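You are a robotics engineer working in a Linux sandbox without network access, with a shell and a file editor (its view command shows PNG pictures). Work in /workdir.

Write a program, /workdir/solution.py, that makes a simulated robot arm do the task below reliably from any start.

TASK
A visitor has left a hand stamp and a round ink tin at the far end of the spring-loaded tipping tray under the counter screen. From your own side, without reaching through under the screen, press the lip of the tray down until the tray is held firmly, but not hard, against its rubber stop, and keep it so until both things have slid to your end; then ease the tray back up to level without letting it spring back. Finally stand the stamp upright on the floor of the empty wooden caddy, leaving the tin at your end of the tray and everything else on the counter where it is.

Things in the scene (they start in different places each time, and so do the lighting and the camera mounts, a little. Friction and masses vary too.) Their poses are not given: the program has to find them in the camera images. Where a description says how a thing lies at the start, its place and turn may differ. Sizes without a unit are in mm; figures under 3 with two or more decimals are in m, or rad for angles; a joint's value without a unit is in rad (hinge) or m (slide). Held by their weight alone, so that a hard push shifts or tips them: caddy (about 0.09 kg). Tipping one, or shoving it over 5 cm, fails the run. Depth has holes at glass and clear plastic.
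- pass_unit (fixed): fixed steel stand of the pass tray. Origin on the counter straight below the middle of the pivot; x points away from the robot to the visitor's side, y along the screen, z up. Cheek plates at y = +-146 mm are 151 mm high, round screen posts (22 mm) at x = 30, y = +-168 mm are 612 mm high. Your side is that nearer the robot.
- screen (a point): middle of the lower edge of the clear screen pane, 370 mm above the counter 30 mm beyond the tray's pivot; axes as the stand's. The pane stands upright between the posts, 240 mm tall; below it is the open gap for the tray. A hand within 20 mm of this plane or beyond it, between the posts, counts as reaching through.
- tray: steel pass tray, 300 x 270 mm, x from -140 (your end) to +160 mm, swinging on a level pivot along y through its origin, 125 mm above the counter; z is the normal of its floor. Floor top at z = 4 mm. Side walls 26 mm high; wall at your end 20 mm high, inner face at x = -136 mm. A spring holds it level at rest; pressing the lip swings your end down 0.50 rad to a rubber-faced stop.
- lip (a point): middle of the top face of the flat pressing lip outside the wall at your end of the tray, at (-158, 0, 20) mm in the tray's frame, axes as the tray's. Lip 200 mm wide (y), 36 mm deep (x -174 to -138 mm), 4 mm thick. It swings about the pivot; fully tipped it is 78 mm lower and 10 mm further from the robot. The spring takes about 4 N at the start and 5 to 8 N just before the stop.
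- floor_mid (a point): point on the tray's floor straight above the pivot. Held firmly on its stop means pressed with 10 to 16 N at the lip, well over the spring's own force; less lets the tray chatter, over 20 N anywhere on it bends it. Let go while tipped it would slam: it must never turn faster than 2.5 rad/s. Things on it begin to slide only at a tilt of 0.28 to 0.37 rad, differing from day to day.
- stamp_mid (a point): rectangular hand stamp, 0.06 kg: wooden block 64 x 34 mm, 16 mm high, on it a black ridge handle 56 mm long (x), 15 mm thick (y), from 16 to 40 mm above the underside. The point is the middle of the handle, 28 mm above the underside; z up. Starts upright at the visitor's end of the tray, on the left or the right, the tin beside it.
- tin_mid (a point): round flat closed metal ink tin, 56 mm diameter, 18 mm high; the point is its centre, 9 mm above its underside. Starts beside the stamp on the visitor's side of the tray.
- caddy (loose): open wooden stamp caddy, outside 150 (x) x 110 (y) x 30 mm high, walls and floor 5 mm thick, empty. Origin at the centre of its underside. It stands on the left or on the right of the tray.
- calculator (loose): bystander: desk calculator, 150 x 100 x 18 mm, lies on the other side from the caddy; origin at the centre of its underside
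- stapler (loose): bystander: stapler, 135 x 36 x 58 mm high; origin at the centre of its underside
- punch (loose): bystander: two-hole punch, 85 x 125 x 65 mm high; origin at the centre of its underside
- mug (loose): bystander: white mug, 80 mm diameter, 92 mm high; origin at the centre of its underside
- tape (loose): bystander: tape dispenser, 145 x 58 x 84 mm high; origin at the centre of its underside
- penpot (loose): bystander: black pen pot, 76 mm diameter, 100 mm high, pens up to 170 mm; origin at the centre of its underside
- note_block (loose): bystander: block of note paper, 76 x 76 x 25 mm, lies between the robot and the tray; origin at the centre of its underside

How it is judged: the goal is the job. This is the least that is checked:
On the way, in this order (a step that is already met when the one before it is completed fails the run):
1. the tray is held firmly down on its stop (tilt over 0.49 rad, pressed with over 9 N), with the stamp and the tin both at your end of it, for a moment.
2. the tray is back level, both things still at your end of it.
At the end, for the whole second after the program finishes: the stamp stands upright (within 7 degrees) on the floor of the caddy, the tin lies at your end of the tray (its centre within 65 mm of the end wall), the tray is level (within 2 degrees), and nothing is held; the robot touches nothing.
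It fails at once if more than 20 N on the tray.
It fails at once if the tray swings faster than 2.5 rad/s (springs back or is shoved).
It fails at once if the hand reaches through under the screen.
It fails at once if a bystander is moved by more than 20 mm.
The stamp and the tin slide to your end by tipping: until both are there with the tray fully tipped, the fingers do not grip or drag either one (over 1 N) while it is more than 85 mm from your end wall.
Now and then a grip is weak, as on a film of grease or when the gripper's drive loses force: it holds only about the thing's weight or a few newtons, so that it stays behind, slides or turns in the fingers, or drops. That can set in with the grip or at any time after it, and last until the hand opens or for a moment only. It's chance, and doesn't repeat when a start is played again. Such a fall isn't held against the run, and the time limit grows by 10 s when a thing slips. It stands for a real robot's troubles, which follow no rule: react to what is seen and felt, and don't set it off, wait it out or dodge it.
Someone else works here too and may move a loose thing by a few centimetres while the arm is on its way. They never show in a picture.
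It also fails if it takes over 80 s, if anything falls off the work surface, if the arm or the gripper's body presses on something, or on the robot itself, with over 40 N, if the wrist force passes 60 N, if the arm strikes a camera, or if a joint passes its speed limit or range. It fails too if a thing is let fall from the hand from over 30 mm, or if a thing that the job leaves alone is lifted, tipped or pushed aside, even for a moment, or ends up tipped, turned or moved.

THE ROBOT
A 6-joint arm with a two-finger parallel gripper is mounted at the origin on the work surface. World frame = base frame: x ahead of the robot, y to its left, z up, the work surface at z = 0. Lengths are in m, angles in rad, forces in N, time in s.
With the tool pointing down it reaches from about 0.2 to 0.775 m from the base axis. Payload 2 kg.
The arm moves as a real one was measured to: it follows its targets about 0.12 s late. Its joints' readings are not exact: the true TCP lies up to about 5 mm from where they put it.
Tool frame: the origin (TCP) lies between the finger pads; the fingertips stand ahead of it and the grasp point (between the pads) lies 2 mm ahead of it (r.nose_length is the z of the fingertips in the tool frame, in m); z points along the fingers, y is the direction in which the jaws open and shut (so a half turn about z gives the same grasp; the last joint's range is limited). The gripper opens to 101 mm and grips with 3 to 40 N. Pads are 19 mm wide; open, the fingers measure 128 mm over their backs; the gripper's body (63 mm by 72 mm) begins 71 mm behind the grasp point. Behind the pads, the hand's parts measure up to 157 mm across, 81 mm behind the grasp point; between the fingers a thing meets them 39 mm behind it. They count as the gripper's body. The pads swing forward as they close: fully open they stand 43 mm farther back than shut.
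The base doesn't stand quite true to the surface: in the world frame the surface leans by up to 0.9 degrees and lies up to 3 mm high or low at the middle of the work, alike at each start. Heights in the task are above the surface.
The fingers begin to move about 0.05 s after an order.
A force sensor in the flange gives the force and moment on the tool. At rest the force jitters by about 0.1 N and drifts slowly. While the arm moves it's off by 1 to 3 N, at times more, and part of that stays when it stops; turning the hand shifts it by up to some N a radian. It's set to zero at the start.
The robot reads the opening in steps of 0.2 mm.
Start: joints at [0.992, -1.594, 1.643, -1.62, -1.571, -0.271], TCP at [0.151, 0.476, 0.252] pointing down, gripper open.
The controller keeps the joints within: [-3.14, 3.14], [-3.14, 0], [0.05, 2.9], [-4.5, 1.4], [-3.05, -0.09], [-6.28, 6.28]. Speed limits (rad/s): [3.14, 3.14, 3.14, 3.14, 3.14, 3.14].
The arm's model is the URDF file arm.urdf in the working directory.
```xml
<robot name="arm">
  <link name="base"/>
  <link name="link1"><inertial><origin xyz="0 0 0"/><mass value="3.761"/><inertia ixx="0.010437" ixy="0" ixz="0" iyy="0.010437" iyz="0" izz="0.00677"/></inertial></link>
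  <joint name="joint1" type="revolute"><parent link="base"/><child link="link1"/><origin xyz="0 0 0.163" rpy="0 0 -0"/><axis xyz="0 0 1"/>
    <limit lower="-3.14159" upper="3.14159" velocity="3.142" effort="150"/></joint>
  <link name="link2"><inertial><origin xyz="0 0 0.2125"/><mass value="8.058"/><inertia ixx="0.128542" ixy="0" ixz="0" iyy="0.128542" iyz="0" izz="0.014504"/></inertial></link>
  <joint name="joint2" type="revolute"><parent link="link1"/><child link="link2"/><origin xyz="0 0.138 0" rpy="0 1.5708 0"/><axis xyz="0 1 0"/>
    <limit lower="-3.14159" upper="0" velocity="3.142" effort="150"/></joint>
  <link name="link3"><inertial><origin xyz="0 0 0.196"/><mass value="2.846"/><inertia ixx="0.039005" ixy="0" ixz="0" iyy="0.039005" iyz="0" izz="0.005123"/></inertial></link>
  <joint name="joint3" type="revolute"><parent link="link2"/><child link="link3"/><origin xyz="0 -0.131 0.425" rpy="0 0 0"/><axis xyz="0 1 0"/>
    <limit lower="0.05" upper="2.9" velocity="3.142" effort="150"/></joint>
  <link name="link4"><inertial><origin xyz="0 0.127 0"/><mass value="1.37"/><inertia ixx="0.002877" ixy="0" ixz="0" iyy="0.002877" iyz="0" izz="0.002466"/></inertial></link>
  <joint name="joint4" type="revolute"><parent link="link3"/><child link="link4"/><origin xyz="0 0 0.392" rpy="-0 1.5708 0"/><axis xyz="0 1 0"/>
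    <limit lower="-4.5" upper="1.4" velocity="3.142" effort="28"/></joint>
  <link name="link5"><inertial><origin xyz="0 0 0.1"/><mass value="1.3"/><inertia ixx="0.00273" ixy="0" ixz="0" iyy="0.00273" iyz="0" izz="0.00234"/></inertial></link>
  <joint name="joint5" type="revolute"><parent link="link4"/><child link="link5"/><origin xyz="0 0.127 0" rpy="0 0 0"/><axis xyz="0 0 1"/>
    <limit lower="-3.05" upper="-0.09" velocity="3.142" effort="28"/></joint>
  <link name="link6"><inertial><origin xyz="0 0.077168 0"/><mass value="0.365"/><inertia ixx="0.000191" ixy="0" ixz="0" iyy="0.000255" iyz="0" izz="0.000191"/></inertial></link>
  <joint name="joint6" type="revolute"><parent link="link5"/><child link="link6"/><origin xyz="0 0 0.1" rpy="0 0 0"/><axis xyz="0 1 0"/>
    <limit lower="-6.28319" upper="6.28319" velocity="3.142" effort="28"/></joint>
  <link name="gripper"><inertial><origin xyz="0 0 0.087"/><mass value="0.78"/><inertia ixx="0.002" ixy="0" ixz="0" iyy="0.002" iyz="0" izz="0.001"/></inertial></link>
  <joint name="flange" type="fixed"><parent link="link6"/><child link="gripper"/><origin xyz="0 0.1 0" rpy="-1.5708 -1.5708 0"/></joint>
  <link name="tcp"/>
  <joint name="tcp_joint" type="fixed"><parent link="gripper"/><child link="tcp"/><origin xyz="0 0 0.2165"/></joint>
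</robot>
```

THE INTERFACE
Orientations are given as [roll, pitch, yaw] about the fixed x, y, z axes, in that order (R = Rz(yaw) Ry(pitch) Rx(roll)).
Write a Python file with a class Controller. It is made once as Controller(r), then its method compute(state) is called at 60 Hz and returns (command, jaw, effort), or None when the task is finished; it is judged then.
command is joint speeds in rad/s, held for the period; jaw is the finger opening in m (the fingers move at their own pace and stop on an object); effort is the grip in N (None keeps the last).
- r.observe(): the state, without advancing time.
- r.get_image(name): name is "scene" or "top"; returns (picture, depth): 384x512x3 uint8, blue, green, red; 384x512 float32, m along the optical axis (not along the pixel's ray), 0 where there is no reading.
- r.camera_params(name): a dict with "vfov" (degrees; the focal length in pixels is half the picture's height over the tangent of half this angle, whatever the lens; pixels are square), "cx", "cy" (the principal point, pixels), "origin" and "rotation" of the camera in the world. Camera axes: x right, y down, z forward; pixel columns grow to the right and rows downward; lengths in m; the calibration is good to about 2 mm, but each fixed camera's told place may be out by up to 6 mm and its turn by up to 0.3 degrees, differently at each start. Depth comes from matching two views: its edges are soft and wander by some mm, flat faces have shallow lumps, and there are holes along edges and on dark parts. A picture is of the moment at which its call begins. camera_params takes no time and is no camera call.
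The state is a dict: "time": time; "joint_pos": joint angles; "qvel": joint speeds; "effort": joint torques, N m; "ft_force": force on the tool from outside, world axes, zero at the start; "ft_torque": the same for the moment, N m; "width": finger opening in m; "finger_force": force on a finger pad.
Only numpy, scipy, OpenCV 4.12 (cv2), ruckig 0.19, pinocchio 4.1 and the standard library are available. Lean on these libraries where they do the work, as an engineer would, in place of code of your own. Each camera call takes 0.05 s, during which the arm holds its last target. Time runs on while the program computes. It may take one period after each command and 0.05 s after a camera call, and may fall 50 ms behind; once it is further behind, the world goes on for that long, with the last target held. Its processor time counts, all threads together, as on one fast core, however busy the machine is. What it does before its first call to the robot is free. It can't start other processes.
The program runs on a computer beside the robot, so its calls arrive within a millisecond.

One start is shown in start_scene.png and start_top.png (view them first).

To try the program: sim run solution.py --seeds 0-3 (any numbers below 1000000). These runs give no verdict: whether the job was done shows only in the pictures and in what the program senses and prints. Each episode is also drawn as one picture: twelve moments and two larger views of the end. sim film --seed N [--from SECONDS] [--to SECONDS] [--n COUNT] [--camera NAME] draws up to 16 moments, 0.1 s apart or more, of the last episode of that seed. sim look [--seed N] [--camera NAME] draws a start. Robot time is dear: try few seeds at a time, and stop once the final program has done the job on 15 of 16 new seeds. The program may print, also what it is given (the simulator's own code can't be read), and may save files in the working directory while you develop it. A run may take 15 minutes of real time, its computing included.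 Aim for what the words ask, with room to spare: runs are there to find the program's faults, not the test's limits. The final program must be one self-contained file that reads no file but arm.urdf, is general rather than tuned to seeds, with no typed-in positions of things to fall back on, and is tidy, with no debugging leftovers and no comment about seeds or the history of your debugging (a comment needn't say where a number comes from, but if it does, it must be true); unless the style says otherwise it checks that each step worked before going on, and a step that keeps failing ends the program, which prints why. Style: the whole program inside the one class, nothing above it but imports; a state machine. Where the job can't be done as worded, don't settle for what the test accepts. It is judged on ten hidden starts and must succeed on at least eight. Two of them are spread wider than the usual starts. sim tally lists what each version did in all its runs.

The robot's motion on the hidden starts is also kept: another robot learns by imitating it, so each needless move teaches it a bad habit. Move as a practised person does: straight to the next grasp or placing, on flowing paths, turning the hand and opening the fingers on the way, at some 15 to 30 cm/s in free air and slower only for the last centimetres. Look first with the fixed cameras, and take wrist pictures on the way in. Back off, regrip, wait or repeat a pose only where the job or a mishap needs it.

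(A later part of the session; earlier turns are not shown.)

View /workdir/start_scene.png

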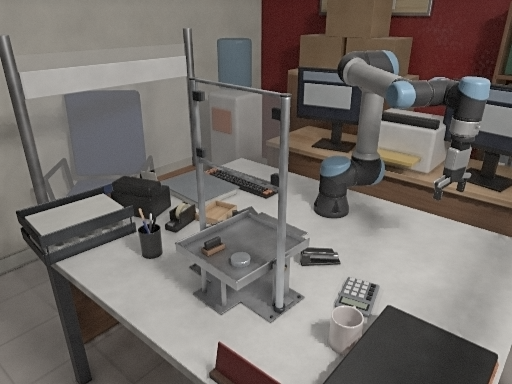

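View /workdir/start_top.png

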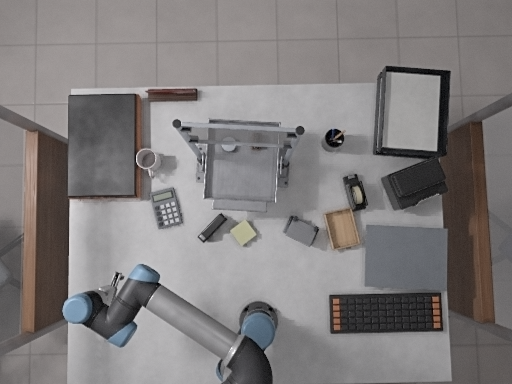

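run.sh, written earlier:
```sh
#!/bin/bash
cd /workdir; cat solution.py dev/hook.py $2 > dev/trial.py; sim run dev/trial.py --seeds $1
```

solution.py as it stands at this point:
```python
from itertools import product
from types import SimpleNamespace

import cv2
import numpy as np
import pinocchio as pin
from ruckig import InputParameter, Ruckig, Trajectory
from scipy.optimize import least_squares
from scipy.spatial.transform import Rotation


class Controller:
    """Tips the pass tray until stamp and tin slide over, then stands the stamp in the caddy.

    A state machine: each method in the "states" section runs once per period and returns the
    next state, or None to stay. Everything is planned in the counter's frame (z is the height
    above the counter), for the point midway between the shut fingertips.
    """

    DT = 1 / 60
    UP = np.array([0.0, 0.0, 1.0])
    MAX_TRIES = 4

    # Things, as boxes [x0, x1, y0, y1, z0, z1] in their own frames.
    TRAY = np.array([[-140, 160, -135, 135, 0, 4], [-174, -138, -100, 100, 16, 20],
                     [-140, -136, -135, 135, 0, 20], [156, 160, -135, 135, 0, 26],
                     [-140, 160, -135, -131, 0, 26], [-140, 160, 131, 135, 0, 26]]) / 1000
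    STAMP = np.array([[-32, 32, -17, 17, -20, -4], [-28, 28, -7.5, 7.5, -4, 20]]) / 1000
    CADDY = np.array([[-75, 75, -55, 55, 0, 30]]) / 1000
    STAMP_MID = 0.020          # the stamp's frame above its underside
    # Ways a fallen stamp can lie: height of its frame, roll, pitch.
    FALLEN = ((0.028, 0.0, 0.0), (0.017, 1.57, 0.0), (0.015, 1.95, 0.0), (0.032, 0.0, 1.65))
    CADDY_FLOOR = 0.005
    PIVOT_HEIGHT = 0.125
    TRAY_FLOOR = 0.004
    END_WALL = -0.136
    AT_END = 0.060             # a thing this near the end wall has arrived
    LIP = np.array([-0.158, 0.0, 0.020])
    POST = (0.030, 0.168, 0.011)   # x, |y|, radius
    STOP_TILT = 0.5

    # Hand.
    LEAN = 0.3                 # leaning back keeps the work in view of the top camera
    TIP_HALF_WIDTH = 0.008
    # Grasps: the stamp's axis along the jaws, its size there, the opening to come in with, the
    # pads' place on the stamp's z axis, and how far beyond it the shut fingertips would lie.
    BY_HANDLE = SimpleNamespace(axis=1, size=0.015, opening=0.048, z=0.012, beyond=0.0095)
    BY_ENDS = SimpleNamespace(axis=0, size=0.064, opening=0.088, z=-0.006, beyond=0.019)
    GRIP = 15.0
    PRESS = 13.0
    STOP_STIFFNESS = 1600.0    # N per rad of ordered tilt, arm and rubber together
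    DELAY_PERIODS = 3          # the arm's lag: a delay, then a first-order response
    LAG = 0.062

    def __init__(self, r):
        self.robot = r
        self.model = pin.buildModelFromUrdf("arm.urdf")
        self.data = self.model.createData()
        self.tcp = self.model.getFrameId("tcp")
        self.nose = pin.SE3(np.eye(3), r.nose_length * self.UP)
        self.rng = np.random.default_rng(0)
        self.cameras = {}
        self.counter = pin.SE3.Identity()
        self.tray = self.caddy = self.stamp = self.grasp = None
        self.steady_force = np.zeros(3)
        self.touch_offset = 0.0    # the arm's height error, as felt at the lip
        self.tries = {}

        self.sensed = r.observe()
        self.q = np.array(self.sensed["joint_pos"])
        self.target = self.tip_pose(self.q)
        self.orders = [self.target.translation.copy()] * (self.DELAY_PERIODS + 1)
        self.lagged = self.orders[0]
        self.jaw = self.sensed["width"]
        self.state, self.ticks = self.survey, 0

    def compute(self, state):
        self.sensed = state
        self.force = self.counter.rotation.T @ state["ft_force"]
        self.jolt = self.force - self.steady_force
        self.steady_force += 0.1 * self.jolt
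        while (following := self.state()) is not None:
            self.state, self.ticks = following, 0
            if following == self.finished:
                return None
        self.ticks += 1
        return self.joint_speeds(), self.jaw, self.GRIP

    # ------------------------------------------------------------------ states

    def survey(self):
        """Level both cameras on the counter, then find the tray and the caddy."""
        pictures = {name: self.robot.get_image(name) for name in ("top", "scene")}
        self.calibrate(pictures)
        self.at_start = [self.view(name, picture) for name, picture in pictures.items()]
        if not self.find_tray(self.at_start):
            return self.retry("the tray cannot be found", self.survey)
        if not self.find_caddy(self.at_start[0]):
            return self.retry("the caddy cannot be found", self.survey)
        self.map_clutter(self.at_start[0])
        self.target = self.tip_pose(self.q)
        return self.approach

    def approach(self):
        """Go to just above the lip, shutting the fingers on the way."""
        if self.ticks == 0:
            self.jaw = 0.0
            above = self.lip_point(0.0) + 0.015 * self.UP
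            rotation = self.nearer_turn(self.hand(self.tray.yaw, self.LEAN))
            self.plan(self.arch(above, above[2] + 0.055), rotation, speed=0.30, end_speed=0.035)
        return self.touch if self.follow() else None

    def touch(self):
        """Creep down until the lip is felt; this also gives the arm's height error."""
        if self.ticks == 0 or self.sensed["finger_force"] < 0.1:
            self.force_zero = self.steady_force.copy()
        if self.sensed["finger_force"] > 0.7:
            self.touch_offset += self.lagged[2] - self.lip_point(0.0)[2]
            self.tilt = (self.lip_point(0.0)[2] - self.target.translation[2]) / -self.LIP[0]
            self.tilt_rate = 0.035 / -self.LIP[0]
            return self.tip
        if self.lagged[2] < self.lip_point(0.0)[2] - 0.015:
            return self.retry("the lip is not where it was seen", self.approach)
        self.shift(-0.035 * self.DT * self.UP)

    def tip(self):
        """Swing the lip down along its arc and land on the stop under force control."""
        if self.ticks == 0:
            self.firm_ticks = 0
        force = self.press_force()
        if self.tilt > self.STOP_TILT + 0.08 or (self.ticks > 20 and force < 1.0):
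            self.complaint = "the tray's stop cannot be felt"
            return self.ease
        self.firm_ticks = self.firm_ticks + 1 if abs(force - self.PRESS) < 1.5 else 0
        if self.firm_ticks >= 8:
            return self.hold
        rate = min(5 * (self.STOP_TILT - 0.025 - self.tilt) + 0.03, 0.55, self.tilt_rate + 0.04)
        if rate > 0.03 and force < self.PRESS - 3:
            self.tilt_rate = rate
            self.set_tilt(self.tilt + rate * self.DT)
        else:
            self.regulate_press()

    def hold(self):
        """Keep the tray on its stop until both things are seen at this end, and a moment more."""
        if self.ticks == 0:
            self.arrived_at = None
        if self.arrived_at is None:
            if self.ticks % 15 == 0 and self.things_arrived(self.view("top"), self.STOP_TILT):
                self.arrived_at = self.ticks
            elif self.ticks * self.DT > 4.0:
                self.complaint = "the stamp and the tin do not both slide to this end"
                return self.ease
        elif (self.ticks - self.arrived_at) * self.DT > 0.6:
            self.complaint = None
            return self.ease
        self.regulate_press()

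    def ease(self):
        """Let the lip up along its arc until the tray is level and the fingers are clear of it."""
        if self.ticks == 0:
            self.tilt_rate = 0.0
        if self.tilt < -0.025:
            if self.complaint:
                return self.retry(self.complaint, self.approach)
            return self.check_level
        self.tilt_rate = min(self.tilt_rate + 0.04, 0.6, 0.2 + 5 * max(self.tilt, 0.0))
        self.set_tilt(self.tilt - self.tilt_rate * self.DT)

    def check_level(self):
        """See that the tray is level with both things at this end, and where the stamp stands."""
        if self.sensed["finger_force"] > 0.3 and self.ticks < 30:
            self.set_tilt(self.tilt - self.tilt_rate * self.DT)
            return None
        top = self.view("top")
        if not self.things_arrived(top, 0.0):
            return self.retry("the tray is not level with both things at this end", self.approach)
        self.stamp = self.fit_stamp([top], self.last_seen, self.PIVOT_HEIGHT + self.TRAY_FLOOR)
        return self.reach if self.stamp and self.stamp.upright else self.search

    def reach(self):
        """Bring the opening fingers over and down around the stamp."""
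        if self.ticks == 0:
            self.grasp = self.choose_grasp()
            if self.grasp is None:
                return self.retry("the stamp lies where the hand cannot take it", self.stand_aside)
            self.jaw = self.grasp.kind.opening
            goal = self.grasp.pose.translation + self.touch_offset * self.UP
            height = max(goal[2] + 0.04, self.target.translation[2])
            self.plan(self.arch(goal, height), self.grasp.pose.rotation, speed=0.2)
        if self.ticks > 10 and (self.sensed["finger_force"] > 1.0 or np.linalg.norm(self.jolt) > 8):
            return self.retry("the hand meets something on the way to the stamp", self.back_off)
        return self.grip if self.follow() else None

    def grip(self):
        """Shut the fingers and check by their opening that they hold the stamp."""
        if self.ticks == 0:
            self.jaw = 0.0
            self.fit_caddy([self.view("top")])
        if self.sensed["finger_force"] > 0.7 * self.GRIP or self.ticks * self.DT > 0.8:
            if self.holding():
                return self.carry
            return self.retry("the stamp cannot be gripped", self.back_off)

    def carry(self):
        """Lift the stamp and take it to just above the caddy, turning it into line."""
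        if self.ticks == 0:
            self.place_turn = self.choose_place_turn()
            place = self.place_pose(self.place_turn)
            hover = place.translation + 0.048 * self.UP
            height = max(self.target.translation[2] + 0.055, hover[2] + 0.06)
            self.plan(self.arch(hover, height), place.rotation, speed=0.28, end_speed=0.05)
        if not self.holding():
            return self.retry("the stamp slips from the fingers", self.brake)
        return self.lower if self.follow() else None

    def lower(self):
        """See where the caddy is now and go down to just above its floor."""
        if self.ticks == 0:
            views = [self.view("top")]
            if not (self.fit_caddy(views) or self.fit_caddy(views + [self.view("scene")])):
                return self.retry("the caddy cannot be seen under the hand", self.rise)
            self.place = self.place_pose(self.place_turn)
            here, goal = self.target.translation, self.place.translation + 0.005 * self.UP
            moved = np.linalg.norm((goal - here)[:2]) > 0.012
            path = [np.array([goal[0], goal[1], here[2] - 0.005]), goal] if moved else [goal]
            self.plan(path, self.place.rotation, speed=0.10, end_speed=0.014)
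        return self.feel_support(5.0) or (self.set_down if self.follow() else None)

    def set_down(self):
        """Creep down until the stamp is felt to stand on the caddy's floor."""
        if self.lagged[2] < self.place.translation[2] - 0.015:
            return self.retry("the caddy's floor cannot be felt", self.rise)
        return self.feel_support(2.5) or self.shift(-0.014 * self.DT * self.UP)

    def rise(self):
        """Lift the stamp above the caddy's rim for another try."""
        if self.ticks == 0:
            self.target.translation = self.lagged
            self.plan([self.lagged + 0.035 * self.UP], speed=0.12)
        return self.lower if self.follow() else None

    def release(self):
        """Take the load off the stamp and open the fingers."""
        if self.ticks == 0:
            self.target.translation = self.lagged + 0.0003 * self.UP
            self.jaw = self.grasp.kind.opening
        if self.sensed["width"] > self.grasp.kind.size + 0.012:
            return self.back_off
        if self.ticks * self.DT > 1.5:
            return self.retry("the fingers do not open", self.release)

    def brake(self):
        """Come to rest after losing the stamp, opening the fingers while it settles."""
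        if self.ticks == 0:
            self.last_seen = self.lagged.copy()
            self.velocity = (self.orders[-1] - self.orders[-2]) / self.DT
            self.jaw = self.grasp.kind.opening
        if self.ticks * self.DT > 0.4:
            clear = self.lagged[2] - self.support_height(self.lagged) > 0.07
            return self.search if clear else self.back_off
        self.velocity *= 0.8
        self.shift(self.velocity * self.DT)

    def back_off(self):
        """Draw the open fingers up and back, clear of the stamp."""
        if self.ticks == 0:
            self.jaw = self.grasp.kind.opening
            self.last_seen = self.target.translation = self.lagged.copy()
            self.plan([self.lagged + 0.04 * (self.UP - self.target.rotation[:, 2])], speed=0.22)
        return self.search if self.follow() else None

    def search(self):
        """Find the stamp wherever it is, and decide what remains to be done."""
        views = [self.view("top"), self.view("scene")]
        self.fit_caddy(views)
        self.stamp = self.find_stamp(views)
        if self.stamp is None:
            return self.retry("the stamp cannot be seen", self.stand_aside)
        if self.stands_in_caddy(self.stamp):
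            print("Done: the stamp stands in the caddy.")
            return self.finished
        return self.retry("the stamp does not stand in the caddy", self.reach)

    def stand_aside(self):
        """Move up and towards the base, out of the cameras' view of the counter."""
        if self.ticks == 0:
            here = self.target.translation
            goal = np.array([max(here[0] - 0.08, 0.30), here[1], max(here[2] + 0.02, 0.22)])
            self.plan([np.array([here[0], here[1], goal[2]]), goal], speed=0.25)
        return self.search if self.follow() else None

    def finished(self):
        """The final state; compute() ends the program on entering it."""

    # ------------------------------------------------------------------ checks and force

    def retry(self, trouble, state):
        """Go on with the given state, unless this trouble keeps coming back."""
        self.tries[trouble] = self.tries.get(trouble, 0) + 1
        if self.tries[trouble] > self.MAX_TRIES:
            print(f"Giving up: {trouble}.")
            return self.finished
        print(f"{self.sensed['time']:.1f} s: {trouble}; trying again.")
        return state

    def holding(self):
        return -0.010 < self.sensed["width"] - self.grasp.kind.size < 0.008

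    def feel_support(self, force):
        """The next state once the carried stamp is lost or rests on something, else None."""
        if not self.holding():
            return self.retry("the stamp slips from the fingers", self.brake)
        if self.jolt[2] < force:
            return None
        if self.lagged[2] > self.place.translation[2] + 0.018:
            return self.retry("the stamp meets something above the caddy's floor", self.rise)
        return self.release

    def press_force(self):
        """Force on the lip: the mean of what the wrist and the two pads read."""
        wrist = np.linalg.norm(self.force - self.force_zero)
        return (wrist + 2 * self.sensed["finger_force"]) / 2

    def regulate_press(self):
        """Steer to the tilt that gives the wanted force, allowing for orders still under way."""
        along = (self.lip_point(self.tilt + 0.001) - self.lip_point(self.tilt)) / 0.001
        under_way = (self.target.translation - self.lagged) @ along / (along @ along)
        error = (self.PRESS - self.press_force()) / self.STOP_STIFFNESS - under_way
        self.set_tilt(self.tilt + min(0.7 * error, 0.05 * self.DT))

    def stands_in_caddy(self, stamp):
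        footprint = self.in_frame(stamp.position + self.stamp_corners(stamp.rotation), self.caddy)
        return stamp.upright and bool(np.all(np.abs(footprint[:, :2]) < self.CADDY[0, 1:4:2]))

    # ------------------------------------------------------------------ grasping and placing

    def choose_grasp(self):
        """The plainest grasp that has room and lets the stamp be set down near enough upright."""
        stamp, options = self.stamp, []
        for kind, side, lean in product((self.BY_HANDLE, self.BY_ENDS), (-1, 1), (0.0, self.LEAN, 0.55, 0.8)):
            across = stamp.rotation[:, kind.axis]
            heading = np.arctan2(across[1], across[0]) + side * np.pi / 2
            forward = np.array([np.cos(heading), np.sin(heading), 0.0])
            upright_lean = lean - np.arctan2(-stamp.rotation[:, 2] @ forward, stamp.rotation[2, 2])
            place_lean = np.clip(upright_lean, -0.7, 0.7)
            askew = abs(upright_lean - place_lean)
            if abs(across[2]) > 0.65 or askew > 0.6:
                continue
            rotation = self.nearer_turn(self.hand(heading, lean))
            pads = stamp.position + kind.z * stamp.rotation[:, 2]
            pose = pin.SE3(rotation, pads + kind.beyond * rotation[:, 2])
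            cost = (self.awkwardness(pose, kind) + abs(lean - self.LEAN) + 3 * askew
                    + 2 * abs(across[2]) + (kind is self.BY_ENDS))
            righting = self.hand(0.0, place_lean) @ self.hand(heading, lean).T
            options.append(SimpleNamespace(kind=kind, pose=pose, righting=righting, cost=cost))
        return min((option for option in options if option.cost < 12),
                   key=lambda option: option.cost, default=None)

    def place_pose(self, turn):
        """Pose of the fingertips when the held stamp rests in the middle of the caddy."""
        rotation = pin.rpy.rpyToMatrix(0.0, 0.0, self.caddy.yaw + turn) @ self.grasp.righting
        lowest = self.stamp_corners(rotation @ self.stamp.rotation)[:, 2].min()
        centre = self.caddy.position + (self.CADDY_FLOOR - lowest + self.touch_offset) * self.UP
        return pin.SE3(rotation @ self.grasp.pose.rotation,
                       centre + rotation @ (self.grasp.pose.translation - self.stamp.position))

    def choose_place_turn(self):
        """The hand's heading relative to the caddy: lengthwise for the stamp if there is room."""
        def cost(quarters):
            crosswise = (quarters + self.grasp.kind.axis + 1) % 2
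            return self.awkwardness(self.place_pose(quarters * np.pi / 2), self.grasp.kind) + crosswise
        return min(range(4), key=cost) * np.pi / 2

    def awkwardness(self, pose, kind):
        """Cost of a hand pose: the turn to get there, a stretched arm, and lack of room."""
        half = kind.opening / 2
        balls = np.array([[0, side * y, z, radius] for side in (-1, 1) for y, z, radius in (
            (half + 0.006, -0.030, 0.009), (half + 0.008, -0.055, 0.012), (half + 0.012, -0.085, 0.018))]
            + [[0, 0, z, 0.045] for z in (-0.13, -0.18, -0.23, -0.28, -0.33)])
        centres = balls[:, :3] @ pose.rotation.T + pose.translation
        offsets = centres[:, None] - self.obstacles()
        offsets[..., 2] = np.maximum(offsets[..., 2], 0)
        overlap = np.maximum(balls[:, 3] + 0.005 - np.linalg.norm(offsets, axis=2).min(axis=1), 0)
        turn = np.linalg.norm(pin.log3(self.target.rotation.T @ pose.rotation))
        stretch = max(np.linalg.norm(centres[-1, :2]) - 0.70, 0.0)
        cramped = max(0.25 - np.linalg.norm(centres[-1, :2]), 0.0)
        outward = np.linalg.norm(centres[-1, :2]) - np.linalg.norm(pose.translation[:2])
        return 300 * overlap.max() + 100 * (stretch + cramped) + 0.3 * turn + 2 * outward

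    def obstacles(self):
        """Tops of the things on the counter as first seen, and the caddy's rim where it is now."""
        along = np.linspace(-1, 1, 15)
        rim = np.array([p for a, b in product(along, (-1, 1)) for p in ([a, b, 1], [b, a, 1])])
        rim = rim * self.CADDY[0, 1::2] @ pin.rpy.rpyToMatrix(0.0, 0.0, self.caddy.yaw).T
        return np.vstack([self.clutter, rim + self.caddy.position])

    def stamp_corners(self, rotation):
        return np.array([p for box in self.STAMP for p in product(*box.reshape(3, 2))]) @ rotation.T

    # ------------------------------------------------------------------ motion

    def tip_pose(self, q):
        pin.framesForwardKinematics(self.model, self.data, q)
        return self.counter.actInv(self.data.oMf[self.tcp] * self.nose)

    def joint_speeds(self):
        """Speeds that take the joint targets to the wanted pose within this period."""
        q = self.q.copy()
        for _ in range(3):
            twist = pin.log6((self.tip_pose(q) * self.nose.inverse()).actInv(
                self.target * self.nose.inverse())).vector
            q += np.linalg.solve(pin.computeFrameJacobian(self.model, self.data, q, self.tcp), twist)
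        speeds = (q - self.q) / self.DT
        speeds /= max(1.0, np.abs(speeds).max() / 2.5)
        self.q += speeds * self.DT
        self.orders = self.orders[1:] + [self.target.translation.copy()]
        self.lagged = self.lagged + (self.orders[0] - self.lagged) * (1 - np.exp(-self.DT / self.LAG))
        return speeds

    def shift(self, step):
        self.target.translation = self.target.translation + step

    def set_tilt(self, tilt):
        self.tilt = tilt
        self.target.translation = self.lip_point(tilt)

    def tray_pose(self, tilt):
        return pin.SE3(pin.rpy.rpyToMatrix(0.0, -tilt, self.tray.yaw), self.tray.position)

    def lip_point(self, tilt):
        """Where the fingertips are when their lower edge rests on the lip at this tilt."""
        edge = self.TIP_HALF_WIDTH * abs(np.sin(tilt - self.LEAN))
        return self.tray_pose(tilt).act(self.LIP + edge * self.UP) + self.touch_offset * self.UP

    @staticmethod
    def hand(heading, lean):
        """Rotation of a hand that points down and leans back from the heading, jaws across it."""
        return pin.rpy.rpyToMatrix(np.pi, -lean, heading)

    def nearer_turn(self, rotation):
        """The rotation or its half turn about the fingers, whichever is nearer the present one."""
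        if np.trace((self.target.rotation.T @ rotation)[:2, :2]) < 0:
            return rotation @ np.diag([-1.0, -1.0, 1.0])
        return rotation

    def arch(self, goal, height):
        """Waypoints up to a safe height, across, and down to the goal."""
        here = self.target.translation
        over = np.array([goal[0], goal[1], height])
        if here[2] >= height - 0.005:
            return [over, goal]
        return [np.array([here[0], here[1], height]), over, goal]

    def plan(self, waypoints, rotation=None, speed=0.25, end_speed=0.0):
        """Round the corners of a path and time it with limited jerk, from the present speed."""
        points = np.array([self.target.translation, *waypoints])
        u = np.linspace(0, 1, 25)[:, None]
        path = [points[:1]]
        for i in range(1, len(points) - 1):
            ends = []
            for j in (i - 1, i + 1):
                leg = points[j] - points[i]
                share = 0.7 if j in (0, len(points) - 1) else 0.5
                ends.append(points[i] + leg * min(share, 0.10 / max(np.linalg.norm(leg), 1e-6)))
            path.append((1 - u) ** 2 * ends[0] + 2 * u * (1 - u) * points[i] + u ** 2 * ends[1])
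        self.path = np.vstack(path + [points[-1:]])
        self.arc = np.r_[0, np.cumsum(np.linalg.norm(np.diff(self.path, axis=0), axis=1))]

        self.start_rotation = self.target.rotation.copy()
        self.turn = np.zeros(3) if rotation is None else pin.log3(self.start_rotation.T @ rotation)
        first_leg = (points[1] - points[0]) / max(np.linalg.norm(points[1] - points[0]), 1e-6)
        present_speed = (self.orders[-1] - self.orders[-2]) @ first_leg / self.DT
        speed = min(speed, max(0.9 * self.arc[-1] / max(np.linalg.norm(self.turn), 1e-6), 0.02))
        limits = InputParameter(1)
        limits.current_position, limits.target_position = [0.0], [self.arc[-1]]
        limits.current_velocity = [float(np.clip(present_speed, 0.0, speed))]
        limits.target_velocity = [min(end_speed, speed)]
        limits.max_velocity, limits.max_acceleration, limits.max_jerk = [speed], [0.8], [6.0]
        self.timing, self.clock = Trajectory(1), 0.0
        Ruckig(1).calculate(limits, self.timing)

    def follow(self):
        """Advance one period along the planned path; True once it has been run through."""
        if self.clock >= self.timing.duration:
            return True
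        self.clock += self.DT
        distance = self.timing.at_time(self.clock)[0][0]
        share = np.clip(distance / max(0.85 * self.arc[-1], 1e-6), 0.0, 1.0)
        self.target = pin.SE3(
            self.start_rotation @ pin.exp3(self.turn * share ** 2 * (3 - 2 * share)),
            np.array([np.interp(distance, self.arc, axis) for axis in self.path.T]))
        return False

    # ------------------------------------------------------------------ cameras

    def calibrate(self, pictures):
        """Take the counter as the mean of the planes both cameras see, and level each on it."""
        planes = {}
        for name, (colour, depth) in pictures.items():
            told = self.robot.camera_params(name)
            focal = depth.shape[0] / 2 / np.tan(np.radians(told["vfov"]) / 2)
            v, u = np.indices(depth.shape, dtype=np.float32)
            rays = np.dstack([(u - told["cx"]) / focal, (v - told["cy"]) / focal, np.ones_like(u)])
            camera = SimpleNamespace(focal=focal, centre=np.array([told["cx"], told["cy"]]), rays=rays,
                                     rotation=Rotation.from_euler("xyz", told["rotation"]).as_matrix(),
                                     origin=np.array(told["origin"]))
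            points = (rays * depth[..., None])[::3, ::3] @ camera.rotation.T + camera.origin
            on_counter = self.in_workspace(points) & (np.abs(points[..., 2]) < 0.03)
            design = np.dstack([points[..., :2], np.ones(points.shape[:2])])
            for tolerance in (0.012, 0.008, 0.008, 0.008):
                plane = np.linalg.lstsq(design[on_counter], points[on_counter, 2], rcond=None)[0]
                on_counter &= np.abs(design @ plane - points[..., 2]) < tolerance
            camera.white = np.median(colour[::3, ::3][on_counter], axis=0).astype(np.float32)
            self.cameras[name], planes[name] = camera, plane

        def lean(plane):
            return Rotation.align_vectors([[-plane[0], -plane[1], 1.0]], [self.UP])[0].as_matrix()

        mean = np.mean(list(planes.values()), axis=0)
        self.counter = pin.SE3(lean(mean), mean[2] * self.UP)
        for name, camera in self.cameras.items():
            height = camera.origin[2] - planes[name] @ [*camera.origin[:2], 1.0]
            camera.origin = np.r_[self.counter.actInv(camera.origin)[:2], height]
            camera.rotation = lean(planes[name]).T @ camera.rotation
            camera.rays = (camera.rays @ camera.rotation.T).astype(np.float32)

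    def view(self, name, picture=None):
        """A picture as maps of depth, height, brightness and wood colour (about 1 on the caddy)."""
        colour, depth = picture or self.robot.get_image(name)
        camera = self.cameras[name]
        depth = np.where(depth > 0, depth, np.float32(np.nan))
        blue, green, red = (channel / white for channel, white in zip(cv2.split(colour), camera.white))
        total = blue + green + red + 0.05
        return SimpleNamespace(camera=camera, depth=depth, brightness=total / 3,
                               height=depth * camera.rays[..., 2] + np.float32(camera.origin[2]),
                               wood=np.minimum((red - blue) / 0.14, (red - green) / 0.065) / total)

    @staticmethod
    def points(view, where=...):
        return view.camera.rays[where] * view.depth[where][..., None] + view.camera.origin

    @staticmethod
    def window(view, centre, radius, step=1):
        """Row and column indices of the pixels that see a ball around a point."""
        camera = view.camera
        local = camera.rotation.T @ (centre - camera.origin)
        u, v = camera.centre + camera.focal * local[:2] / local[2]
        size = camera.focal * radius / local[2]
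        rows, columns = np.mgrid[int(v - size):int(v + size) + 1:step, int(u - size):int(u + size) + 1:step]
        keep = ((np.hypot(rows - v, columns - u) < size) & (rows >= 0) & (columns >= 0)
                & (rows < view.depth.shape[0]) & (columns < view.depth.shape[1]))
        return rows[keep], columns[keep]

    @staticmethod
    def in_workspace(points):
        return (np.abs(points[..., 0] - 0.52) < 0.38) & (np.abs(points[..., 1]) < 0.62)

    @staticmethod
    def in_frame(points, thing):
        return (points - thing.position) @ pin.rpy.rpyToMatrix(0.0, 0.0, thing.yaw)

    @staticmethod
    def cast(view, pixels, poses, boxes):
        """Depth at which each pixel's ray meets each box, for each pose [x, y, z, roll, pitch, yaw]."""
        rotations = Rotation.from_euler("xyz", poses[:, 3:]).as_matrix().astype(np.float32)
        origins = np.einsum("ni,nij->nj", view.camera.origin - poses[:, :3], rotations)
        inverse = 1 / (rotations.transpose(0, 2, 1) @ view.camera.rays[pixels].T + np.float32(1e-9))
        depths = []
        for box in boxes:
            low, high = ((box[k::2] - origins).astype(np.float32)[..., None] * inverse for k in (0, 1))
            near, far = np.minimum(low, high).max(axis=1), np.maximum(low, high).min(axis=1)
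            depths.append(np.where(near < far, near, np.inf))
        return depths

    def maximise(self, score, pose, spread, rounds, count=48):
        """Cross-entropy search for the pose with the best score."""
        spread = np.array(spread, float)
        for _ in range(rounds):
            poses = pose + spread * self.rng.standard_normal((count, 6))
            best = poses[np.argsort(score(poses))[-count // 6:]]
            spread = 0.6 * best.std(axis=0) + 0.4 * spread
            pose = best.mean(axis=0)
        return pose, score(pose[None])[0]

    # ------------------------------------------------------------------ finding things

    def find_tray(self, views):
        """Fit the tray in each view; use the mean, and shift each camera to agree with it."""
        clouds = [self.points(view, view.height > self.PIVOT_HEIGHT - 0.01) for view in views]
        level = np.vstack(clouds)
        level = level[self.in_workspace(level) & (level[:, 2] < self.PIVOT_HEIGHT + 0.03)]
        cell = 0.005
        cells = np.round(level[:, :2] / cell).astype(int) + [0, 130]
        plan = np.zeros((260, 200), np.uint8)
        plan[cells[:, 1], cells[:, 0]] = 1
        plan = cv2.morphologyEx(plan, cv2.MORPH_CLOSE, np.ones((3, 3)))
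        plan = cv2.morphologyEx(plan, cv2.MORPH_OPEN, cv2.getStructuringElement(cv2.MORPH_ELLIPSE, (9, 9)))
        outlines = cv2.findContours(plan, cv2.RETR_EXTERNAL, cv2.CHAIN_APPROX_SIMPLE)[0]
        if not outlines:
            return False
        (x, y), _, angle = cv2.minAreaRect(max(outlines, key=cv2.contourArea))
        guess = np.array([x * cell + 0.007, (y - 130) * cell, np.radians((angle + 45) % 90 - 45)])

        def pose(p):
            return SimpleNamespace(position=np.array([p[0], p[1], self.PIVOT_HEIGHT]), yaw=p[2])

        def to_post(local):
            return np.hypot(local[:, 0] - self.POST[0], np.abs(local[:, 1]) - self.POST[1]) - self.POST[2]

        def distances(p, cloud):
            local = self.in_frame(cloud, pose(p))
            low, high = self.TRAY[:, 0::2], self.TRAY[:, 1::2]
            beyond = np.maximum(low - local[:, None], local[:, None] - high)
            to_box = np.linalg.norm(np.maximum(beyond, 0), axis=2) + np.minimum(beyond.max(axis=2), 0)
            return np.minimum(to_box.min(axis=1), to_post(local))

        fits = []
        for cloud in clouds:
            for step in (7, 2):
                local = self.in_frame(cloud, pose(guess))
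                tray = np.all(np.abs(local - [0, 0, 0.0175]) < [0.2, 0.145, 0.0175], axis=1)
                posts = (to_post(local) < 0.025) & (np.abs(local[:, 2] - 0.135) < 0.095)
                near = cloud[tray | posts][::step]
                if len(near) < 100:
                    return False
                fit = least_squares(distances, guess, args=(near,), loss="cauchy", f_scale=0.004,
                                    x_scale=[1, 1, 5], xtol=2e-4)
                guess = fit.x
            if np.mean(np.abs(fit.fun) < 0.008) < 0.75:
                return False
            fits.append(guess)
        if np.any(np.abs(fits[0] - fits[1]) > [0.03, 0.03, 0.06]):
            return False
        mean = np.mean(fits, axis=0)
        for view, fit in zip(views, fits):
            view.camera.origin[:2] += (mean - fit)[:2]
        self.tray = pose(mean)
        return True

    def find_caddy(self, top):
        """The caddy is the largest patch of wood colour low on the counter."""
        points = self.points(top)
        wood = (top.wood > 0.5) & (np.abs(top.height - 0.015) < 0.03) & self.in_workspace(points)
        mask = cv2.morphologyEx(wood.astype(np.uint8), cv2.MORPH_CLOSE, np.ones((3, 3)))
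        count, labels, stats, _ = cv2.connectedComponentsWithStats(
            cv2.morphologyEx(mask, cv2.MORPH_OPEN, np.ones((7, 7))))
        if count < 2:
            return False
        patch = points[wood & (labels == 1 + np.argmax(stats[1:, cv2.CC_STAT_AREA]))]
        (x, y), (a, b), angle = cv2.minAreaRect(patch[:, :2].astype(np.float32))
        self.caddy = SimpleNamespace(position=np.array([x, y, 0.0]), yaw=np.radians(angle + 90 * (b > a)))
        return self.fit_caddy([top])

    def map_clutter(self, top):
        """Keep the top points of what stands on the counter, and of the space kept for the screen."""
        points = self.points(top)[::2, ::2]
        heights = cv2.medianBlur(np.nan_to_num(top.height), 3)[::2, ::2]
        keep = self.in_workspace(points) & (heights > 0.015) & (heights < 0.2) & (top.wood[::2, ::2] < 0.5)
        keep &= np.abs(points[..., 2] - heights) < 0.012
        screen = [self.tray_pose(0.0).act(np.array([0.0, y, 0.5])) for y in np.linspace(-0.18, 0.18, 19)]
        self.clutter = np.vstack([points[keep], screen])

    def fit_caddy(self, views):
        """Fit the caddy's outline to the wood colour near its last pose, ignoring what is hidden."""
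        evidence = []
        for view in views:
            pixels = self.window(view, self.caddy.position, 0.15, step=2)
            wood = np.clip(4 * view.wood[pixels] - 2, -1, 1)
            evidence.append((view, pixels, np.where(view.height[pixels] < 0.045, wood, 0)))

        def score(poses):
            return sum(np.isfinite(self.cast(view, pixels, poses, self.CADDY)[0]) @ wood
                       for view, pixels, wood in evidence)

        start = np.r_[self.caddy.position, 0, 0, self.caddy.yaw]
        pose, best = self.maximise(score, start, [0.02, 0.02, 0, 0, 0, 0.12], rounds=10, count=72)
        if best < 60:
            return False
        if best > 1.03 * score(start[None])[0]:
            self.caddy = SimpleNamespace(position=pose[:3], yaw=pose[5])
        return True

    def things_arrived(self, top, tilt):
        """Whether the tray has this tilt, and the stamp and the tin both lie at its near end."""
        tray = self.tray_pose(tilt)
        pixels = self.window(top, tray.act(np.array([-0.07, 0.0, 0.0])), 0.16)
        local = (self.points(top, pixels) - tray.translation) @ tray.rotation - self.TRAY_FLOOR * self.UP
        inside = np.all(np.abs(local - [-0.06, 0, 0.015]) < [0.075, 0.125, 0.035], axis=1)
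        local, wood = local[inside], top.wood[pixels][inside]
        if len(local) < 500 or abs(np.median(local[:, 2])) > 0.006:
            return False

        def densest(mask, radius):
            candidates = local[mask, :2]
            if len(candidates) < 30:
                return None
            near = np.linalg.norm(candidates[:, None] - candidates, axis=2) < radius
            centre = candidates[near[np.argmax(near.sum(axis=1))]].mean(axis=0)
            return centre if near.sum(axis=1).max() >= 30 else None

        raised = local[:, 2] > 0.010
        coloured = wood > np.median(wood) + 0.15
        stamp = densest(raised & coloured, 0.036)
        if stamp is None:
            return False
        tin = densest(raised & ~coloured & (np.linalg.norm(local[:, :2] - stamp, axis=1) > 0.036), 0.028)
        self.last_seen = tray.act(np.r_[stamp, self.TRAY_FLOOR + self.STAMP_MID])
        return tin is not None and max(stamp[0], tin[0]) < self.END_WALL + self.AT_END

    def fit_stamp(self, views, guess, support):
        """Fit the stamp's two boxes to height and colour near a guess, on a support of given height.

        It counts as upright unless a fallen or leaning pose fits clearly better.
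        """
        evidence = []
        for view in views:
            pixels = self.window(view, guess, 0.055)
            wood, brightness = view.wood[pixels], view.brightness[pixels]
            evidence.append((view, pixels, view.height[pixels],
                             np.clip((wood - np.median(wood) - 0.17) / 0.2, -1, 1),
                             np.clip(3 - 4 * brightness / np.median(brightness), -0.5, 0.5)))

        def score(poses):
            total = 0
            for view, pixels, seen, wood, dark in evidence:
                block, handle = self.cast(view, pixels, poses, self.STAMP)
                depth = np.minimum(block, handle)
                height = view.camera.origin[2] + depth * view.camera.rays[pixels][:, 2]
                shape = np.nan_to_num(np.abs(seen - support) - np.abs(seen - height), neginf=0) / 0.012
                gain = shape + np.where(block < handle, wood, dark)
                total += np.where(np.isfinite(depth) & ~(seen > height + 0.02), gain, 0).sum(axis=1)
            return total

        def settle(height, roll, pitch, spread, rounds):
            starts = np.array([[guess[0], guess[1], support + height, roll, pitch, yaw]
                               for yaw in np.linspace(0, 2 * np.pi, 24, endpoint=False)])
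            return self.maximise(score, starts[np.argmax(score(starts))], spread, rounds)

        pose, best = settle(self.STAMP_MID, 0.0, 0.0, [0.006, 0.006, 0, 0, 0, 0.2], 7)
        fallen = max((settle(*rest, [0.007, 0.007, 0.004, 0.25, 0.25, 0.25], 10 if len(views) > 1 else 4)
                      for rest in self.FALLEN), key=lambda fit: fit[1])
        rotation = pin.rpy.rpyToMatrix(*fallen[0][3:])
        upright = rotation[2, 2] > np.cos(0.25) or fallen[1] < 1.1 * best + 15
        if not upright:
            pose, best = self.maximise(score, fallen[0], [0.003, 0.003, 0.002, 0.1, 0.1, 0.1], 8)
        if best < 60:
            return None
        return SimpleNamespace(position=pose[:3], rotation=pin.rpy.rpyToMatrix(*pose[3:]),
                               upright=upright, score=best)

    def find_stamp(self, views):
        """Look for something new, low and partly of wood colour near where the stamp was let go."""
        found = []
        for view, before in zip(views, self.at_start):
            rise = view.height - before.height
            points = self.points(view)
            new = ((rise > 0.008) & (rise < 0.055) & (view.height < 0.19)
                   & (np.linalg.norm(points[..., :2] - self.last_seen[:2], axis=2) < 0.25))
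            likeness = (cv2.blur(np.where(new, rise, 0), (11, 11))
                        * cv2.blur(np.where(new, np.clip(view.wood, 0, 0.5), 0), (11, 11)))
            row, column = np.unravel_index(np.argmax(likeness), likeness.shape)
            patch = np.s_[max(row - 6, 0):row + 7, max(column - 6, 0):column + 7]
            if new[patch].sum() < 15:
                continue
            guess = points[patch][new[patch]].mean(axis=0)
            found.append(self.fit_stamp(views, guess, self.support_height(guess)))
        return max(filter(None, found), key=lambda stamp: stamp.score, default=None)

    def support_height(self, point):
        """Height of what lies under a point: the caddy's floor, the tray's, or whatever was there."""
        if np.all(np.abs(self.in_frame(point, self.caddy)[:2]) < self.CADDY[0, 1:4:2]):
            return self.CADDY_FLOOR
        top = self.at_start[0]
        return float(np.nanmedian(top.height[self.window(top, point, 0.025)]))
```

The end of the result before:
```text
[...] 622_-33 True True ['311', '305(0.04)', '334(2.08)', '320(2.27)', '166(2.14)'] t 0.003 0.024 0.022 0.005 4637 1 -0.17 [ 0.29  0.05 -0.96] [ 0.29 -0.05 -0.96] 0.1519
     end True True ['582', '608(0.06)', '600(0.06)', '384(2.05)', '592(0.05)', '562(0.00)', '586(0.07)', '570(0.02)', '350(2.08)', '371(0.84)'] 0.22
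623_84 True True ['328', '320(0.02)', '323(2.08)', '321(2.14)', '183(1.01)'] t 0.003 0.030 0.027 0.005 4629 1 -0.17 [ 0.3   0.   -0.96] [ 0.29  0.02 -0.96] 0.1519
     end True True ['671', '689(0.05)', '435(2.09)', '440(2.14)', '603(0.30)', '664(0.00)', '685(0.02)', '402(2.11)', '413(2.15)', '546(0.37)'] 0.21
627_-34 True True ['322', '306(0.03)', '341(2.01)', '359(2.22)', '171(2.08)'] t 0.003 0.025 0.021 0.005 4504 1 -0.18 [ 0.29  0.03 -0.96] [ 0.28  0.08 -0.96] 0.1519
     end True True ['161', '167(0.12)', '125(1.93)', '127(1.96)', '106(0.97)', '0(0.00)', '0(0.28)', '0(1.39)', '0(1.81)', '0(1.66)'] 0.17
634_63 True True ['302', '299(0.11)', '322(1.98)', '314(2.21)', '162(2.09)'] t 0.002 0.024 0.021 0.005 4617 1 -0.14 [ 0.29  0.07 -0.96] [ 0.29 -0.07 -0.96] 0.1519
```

```bash
cd /workdir; python - <<'E'
s=open('/workdir/solution.py').read()
def rep(a,b):
    global s
    assert s.count(a)==1,(s.count(a),a); s=s.replace(a,b)
rep('''self.PIVOT_HEIGHT + self.TRAY_FLOOR)
        return self.reach if self.stamp and self.stamp.upright else self.search''','''self.PIVOT_HEIGHT + self.TRAY_FLOOR, False)
        return self.reach if self.stamp else self.search''')
rep("def fit_stamp(self, views, guess, support):","def fit_stamp(self, views, guess, support, may_have_fallen):")
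rep("self.support_height(guess)))","self.support_height(guess), True))")
i=s.index("        fallen = max((settle");j=s.index("        if best < 60:\n            return None")
s=s[:i]+'''        upright = True
        if may_have_fallen:
            fallen, fallen_best = max((settle(*rest, [0.007, 0.007, 0.004, 0.25, 0.25, 0.25], 10)
                                       for rest in self.FALLEN), key=lambda fit: fit[1])
            if pin.rpy.rpyToMatrix(*fallen[3:])[2, 2] < np.cos(0.25) and fallen_best > 1.1 * best + 15:
                upright = False
                pose, best = self.maximise(score, fallen, [0.003, 0.003, 0.002, 0.1, 0.1, 0.1], 8)
'''+s[j:]
open('/workdir/solution.py','w').write(s)
E
cat > dev/drop.py <<'E'

_H=Controller
class Controller(_H):
    n=0; opening=0; plan_=None
    def carry(s):
        if s.ticks==0:
            if s.plan_ is None: s.plan_=np.random.default_rng(int(s.tray.position[0]*1e6))
            s.n+=1; s.when=s.plan_.uniform(*WHEN) if s.n<=NDROP else 9
            s.roll=s.plan_.choice([-1,1])*ROLL if s.n<=NDROP and s.grasp.kind.axis==1 else 0
        o=_H.carry(s)
        if s.ticks==0 and s.roll: s.turn=pin.log3(s.start_rotation.T@pin.rpy.rpyToMatrix(s.roll*1.15,0,0)@s.start_rotation)
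        if s.clock>s.when*s.timing.duration and s.when<9:
            print('   DROP at %.2f'%s.when,s.lagged.round(3)); s.when=9; s.jaw=s.grasp.kind.size+.02
        return o
E
(echo "WHEN=(.1,.85);NDROP=2;ROLL=0"; cat dev/drop.py) > dev/dropA.py; (echo "WHEN=(.62,.8);NDROP=1;ROLL=.95"; cat dev/drop.py) > dev/dropB.py
mkdir -p data/old; mv data/r_* data/old/
F='drawn|approach|touch $|check_level|set_down|printed| hold $| tip |ease|caddy True'
dev/run.sh 16-19 dev/dropA.py | grep -v -E "$F"
```

```text
seed 16: ran (13.06 s, 0.34 s of it while the program computed)
  peaks (forces smoothed over 0.04 s; joint_speed as a share of its limit): {'wrist_N': 12.85, 'joint_speed': 0.25}; upsets: ['caddy was moved 20 mm at 10.3 s']
       stamp (array([ 0.493, -0.014,  0.149]), array([ 0.  , -0.  ,  0.05]), True, 328) sup 0.129
    7.59 reach 1 -0.2 [ 0.3   0.01 -0.96]
    8.62 grip 
    9.01 carry w 14.3 ff 15.6[ 0.29  0.05 -0.96]
       DROP at 0.76 [0.477 0.354 0.2  ]
    10.9 s: the stamp slips from the fingers; trying again.
    10.93 brake 
       stamp (array([0.468, 0.381, 0.025]), array([ 0.  , -0.  ,  0.65]), True, 580) sup 0.005
       stamp (array([0.469, 0.381, 0.025]), array([ 0.  , -0.  ,  0.65]), True, 542) sup 0.005
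    Done: the stamp stands in the caddy.
    11.34 finished 
    key 599_29
seed 17: stopped at 13.32 s: the arm or the gripper's body pressed on something with over 40 N (arm wrist2 on pass_unit_c3) (13.32 s, 0.33 s of it while the program computed)
  peaks (forces smoothed over 0.04 s; joint_speed as a share of its limit): {'wrist_N': 12.86, 'joint_speed': 0.44}
       stamp (array([0.523, 0.04 , 0.149]), array([ 0.  ,  0.  , -0.08]), True, 294) sup 0.129
    7.71 reach 1 -0.2 [ 0.29 -0.02 -0.96]
    8.74 grip 
    9.12 carry w 14.3 ff 15.6[ 0.29  0.07 -0.96]
       DROP at 0.62 [ 0.462 -0.19   0.209]
    10.6 s: the stamp slips from the fingers; trying again.
    10.57 brake 
       stamp (array([ 0.374, -0.316,  0.015]), array([ 2.32,  0.05, -1.28]), False, 172) sup 0.005
       stamp (array([ 0.395, -0.329,  0.017]), array([ 1.5 , -0.11,  2.06]), False, 178) sup 0.005
    11.0 s: the stamp does not stand in the caddy; trying again.
    10.99 reach 0 3.3 [-0.63 -0.34 -0.7 ]
    12.8 s: the hand meets something on the way to the stamp; trying again.
    12.82 back_off 
seed 18: ran (22.84 s, 1.97 s of it while the program computed)
  peaks (forces smoothed over 0.04 s; joint_speed as a share of its limit): {'wrist_N': 12.92, 'joint_speed': 0.71}; upsets: ['caddy was moved 35 mm at 12.0 s']
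       caddy False [436. 373.] 0.02
    0.0 s: the caddy cannot be found; trying again.
       caddy False [436. 368.] 3.1
    0.0 s: the caddy cannot be found; trying again.
       caddy False [414. 372.] 0.01
    0.0 s: the caddy cannot be found; trying again.
       caddy False [437. 364.] 0.02
    0.0 s: the caddy cannot be found; trying again.
       stamp (array([ 0.49 , -0.056,  0.149]), array([ 0.  ,  0.  , -0.17]), True, 310) sup 0.129
    8.63 reach 1 -0.1 [ 0.29 -0.05 -0.96]
       caddy False [435. 393.] 0.02
    9.70 grip 
    10.08 carry w 14.3 ff 15.4[ 0.3   0.01 -0.96]
       DROP at 0.68 [0.451 0.282 0.212]
    11.9 s: the stamp slips from the fingers; trying again.
    11.90 brake 
       caddy False [435. 393.] 0.02
       stamp (array([0.429, 0.29 , 0.012]), array([ 2.  , -0.04,  0.07]), False, 835) sup -0.001
       stamp (array([0.429, 0.29 , 0.012]), array([ 2.01, -0.04,  0.07]), False, 850) sup -0.002
    12.3 s: the stamp does not stand in the caddy; trying again.
    12.32 reach 0 4.8 [-0.05  0.72 -0.7 ]
    14.8 s: the hand meets something on the way to the stamp; trying again.
    14.75 back_off 
       stamp (array([0.428, 0.29 , 0.012]), array([ 1.99, -0.  ,  0.07]), False, 855) sup -0.002
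       stamp (array([0.426, 0.299, 0.01 ]), array([ 2.36, -0.01, -3.06]), False, 838) sup -0.002
    15.5 s: the stamp does not stand in the caddy; trying again.
    15.52 reach 0 4.5 [-0.05  0.72 -0.7 ]
    16.6 s: the hand meets something on the way to the stamp; trying again.
    16.64 back_off 
       stamp (array([0.429, 0.29 , 0.012]), array([ 1.99, -0.05,  0.07]), False, 831) sup -0.002
       stamp (array([0.429, 0.29 , 0.012]), array([ 2.  , -0.06,  0.07]), False, 820) sup -0.002
    17.4 s: the stamp does not stand in the caddy; trying again.
    17.41 reach 0 4.3 [-0.05  0.72 -0.7 ]
    18.5 s: the hand meets something on the way to the stamp; trying again.
    18.50 back_off 
       stamp (array([0.429, 0.29 , 0.011]), array([ 1.97, -0.05,  0.12]), False, 794) sup -0.002
       stamp (array([0.429, 0.291, 0.012]), array([ 1.98, -0.05,  0.11]), False, 796) sup -0.002
    19.3 s: the stamp does not stand in the caddy; trying again.
    19.27 reach 0 4.9 [-0.08  0.71 -0.7 ]
    20.3 s: the hand meets something on the way to the stamp; trying again.
    20.32 back_off 
       stamp (array([0.428, 0.29 , 0.011]), array([ 1.99, -0.01,  0.05]), False, 768) sup -0.001
       stamp (array([0.428, 0.3  , 0.01 ]), array([ 2.38,  0.  , -3.1 ]), False, 778) sup -0.002
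    Giving up: the stamp does not stand in the caddy.
    21.08 finished 
    key 594_-2
seed 19: ran (25.08 s, 1.3 s of it while the program computed)
  peaks (forces smoothed over 0.04 s; joint_speed as a share of its limit): {'wrist_N': 13.07, 'joint_speed': 0.71}
       stamp (array([0.521, 0.113, 0.149]), array([ 0.  , -0.  ,  2.82]), True, 313) sup 0.129
    7.74 reach 1 -0.1 [ 0.28 -0.09 -0.96]
    8.79 grip 
    9.18 carry w 14.3 ff 15.6[ 0.3   0.   -0.96]
       DROP at 0.21 [0.523 0.105 0.182]
    9.8 s: the stamp slips from the fingers; trying again.
    9.76 brake 
       stamp (array([0.523, 0.087, 0.148]), array([ 0.  , -0.  ,  2.94]), True, 572) sup 0.128
       stamp (array([0.523, 0.087, 0.148]), array([ 0.  ,  0.  , -0.19]), True, 561) sup 0.128
    10.2 s: the stamp does not stand in the caddy; trying again.
    10.18 reach 1 -0.2 [ 0.29 -0.06 -0.96]
    11.44 grip 
    11.82 carry w 14.3 ff 15.3[ 0.3   0.   -0.96]
       DROP at 0.22 [0.525 0.077 0.183]
    12.4 s: the stamp slips from the fingers; trying again.
    12.43 brake 
       stamp (array([0.528, 0.082, 0.139]), array([ 2.36,  0.01, -0.18]), False, 818) sup 0.128
       stamp (array([0.531, 0.094, 0.141]), array([ 2.03, -0.03,  2.92]), False, 882) sup 0.128
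    12.8 s: the stamp does not stand in the caddy; trying again.
    12.84 reach 0 6.4 [-0.16 -0.7  -0.7 ]
    15.3 s: the hand meets something on the way to the stamp; trying again.
    15.29 back_off 
       stamp (array([0.53 , 0.094, 0.14 ]), array([ 2.04, -0.07,  2.91]), False, 832) sup 0.128
       stamp (array([0.53 , 0.094, 0.141]), array([ 2.02, -0.06,  2.92]), False, 848) sup 0.128
    16.1 s: the stamp does not stand in the caddy; trying again.
    16.06 reach 0 6.2 [-0.16 -0.7  -0.7 ]
    17.2 s: the hand meets something on the way to the stamp; trying again.
    17.18 back_off 
       stamp (array([0.529, 0.093, 0.141]), array([ 2.02, -0.03,  2.9 ]), False, 836) sup 0.128
       stamp (array([0.529, 0.092, 0.141]), array([ 2.01, -0.04,  2.93]), False, 856) sup 0.128
    17.9 s: the stamp does not stand in the caddy; trying again.
    17.95 reach 0 6.4 [-0.15 -0.7  -0.7 ]
    19.12 grip 
    19.43 carry w 64.2 ff 13.7[-0.    0.64 -0.76]
    21.51 lower 
    22.66 back_off 
       stamp (array([ 0.488, -0.257,  0.025]), array([ 0.  ,  0.  , -0.11]), True, 219) sup 0.005
       stamp (array([ 0.488, -0.258,  0.025]), array([ 0.  , -0.  ,  3.03]), True, 216) sup 0.005
    Done: the stamp stands in the caddy.
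    23.43 finished 
    key 616_56
4 run
```

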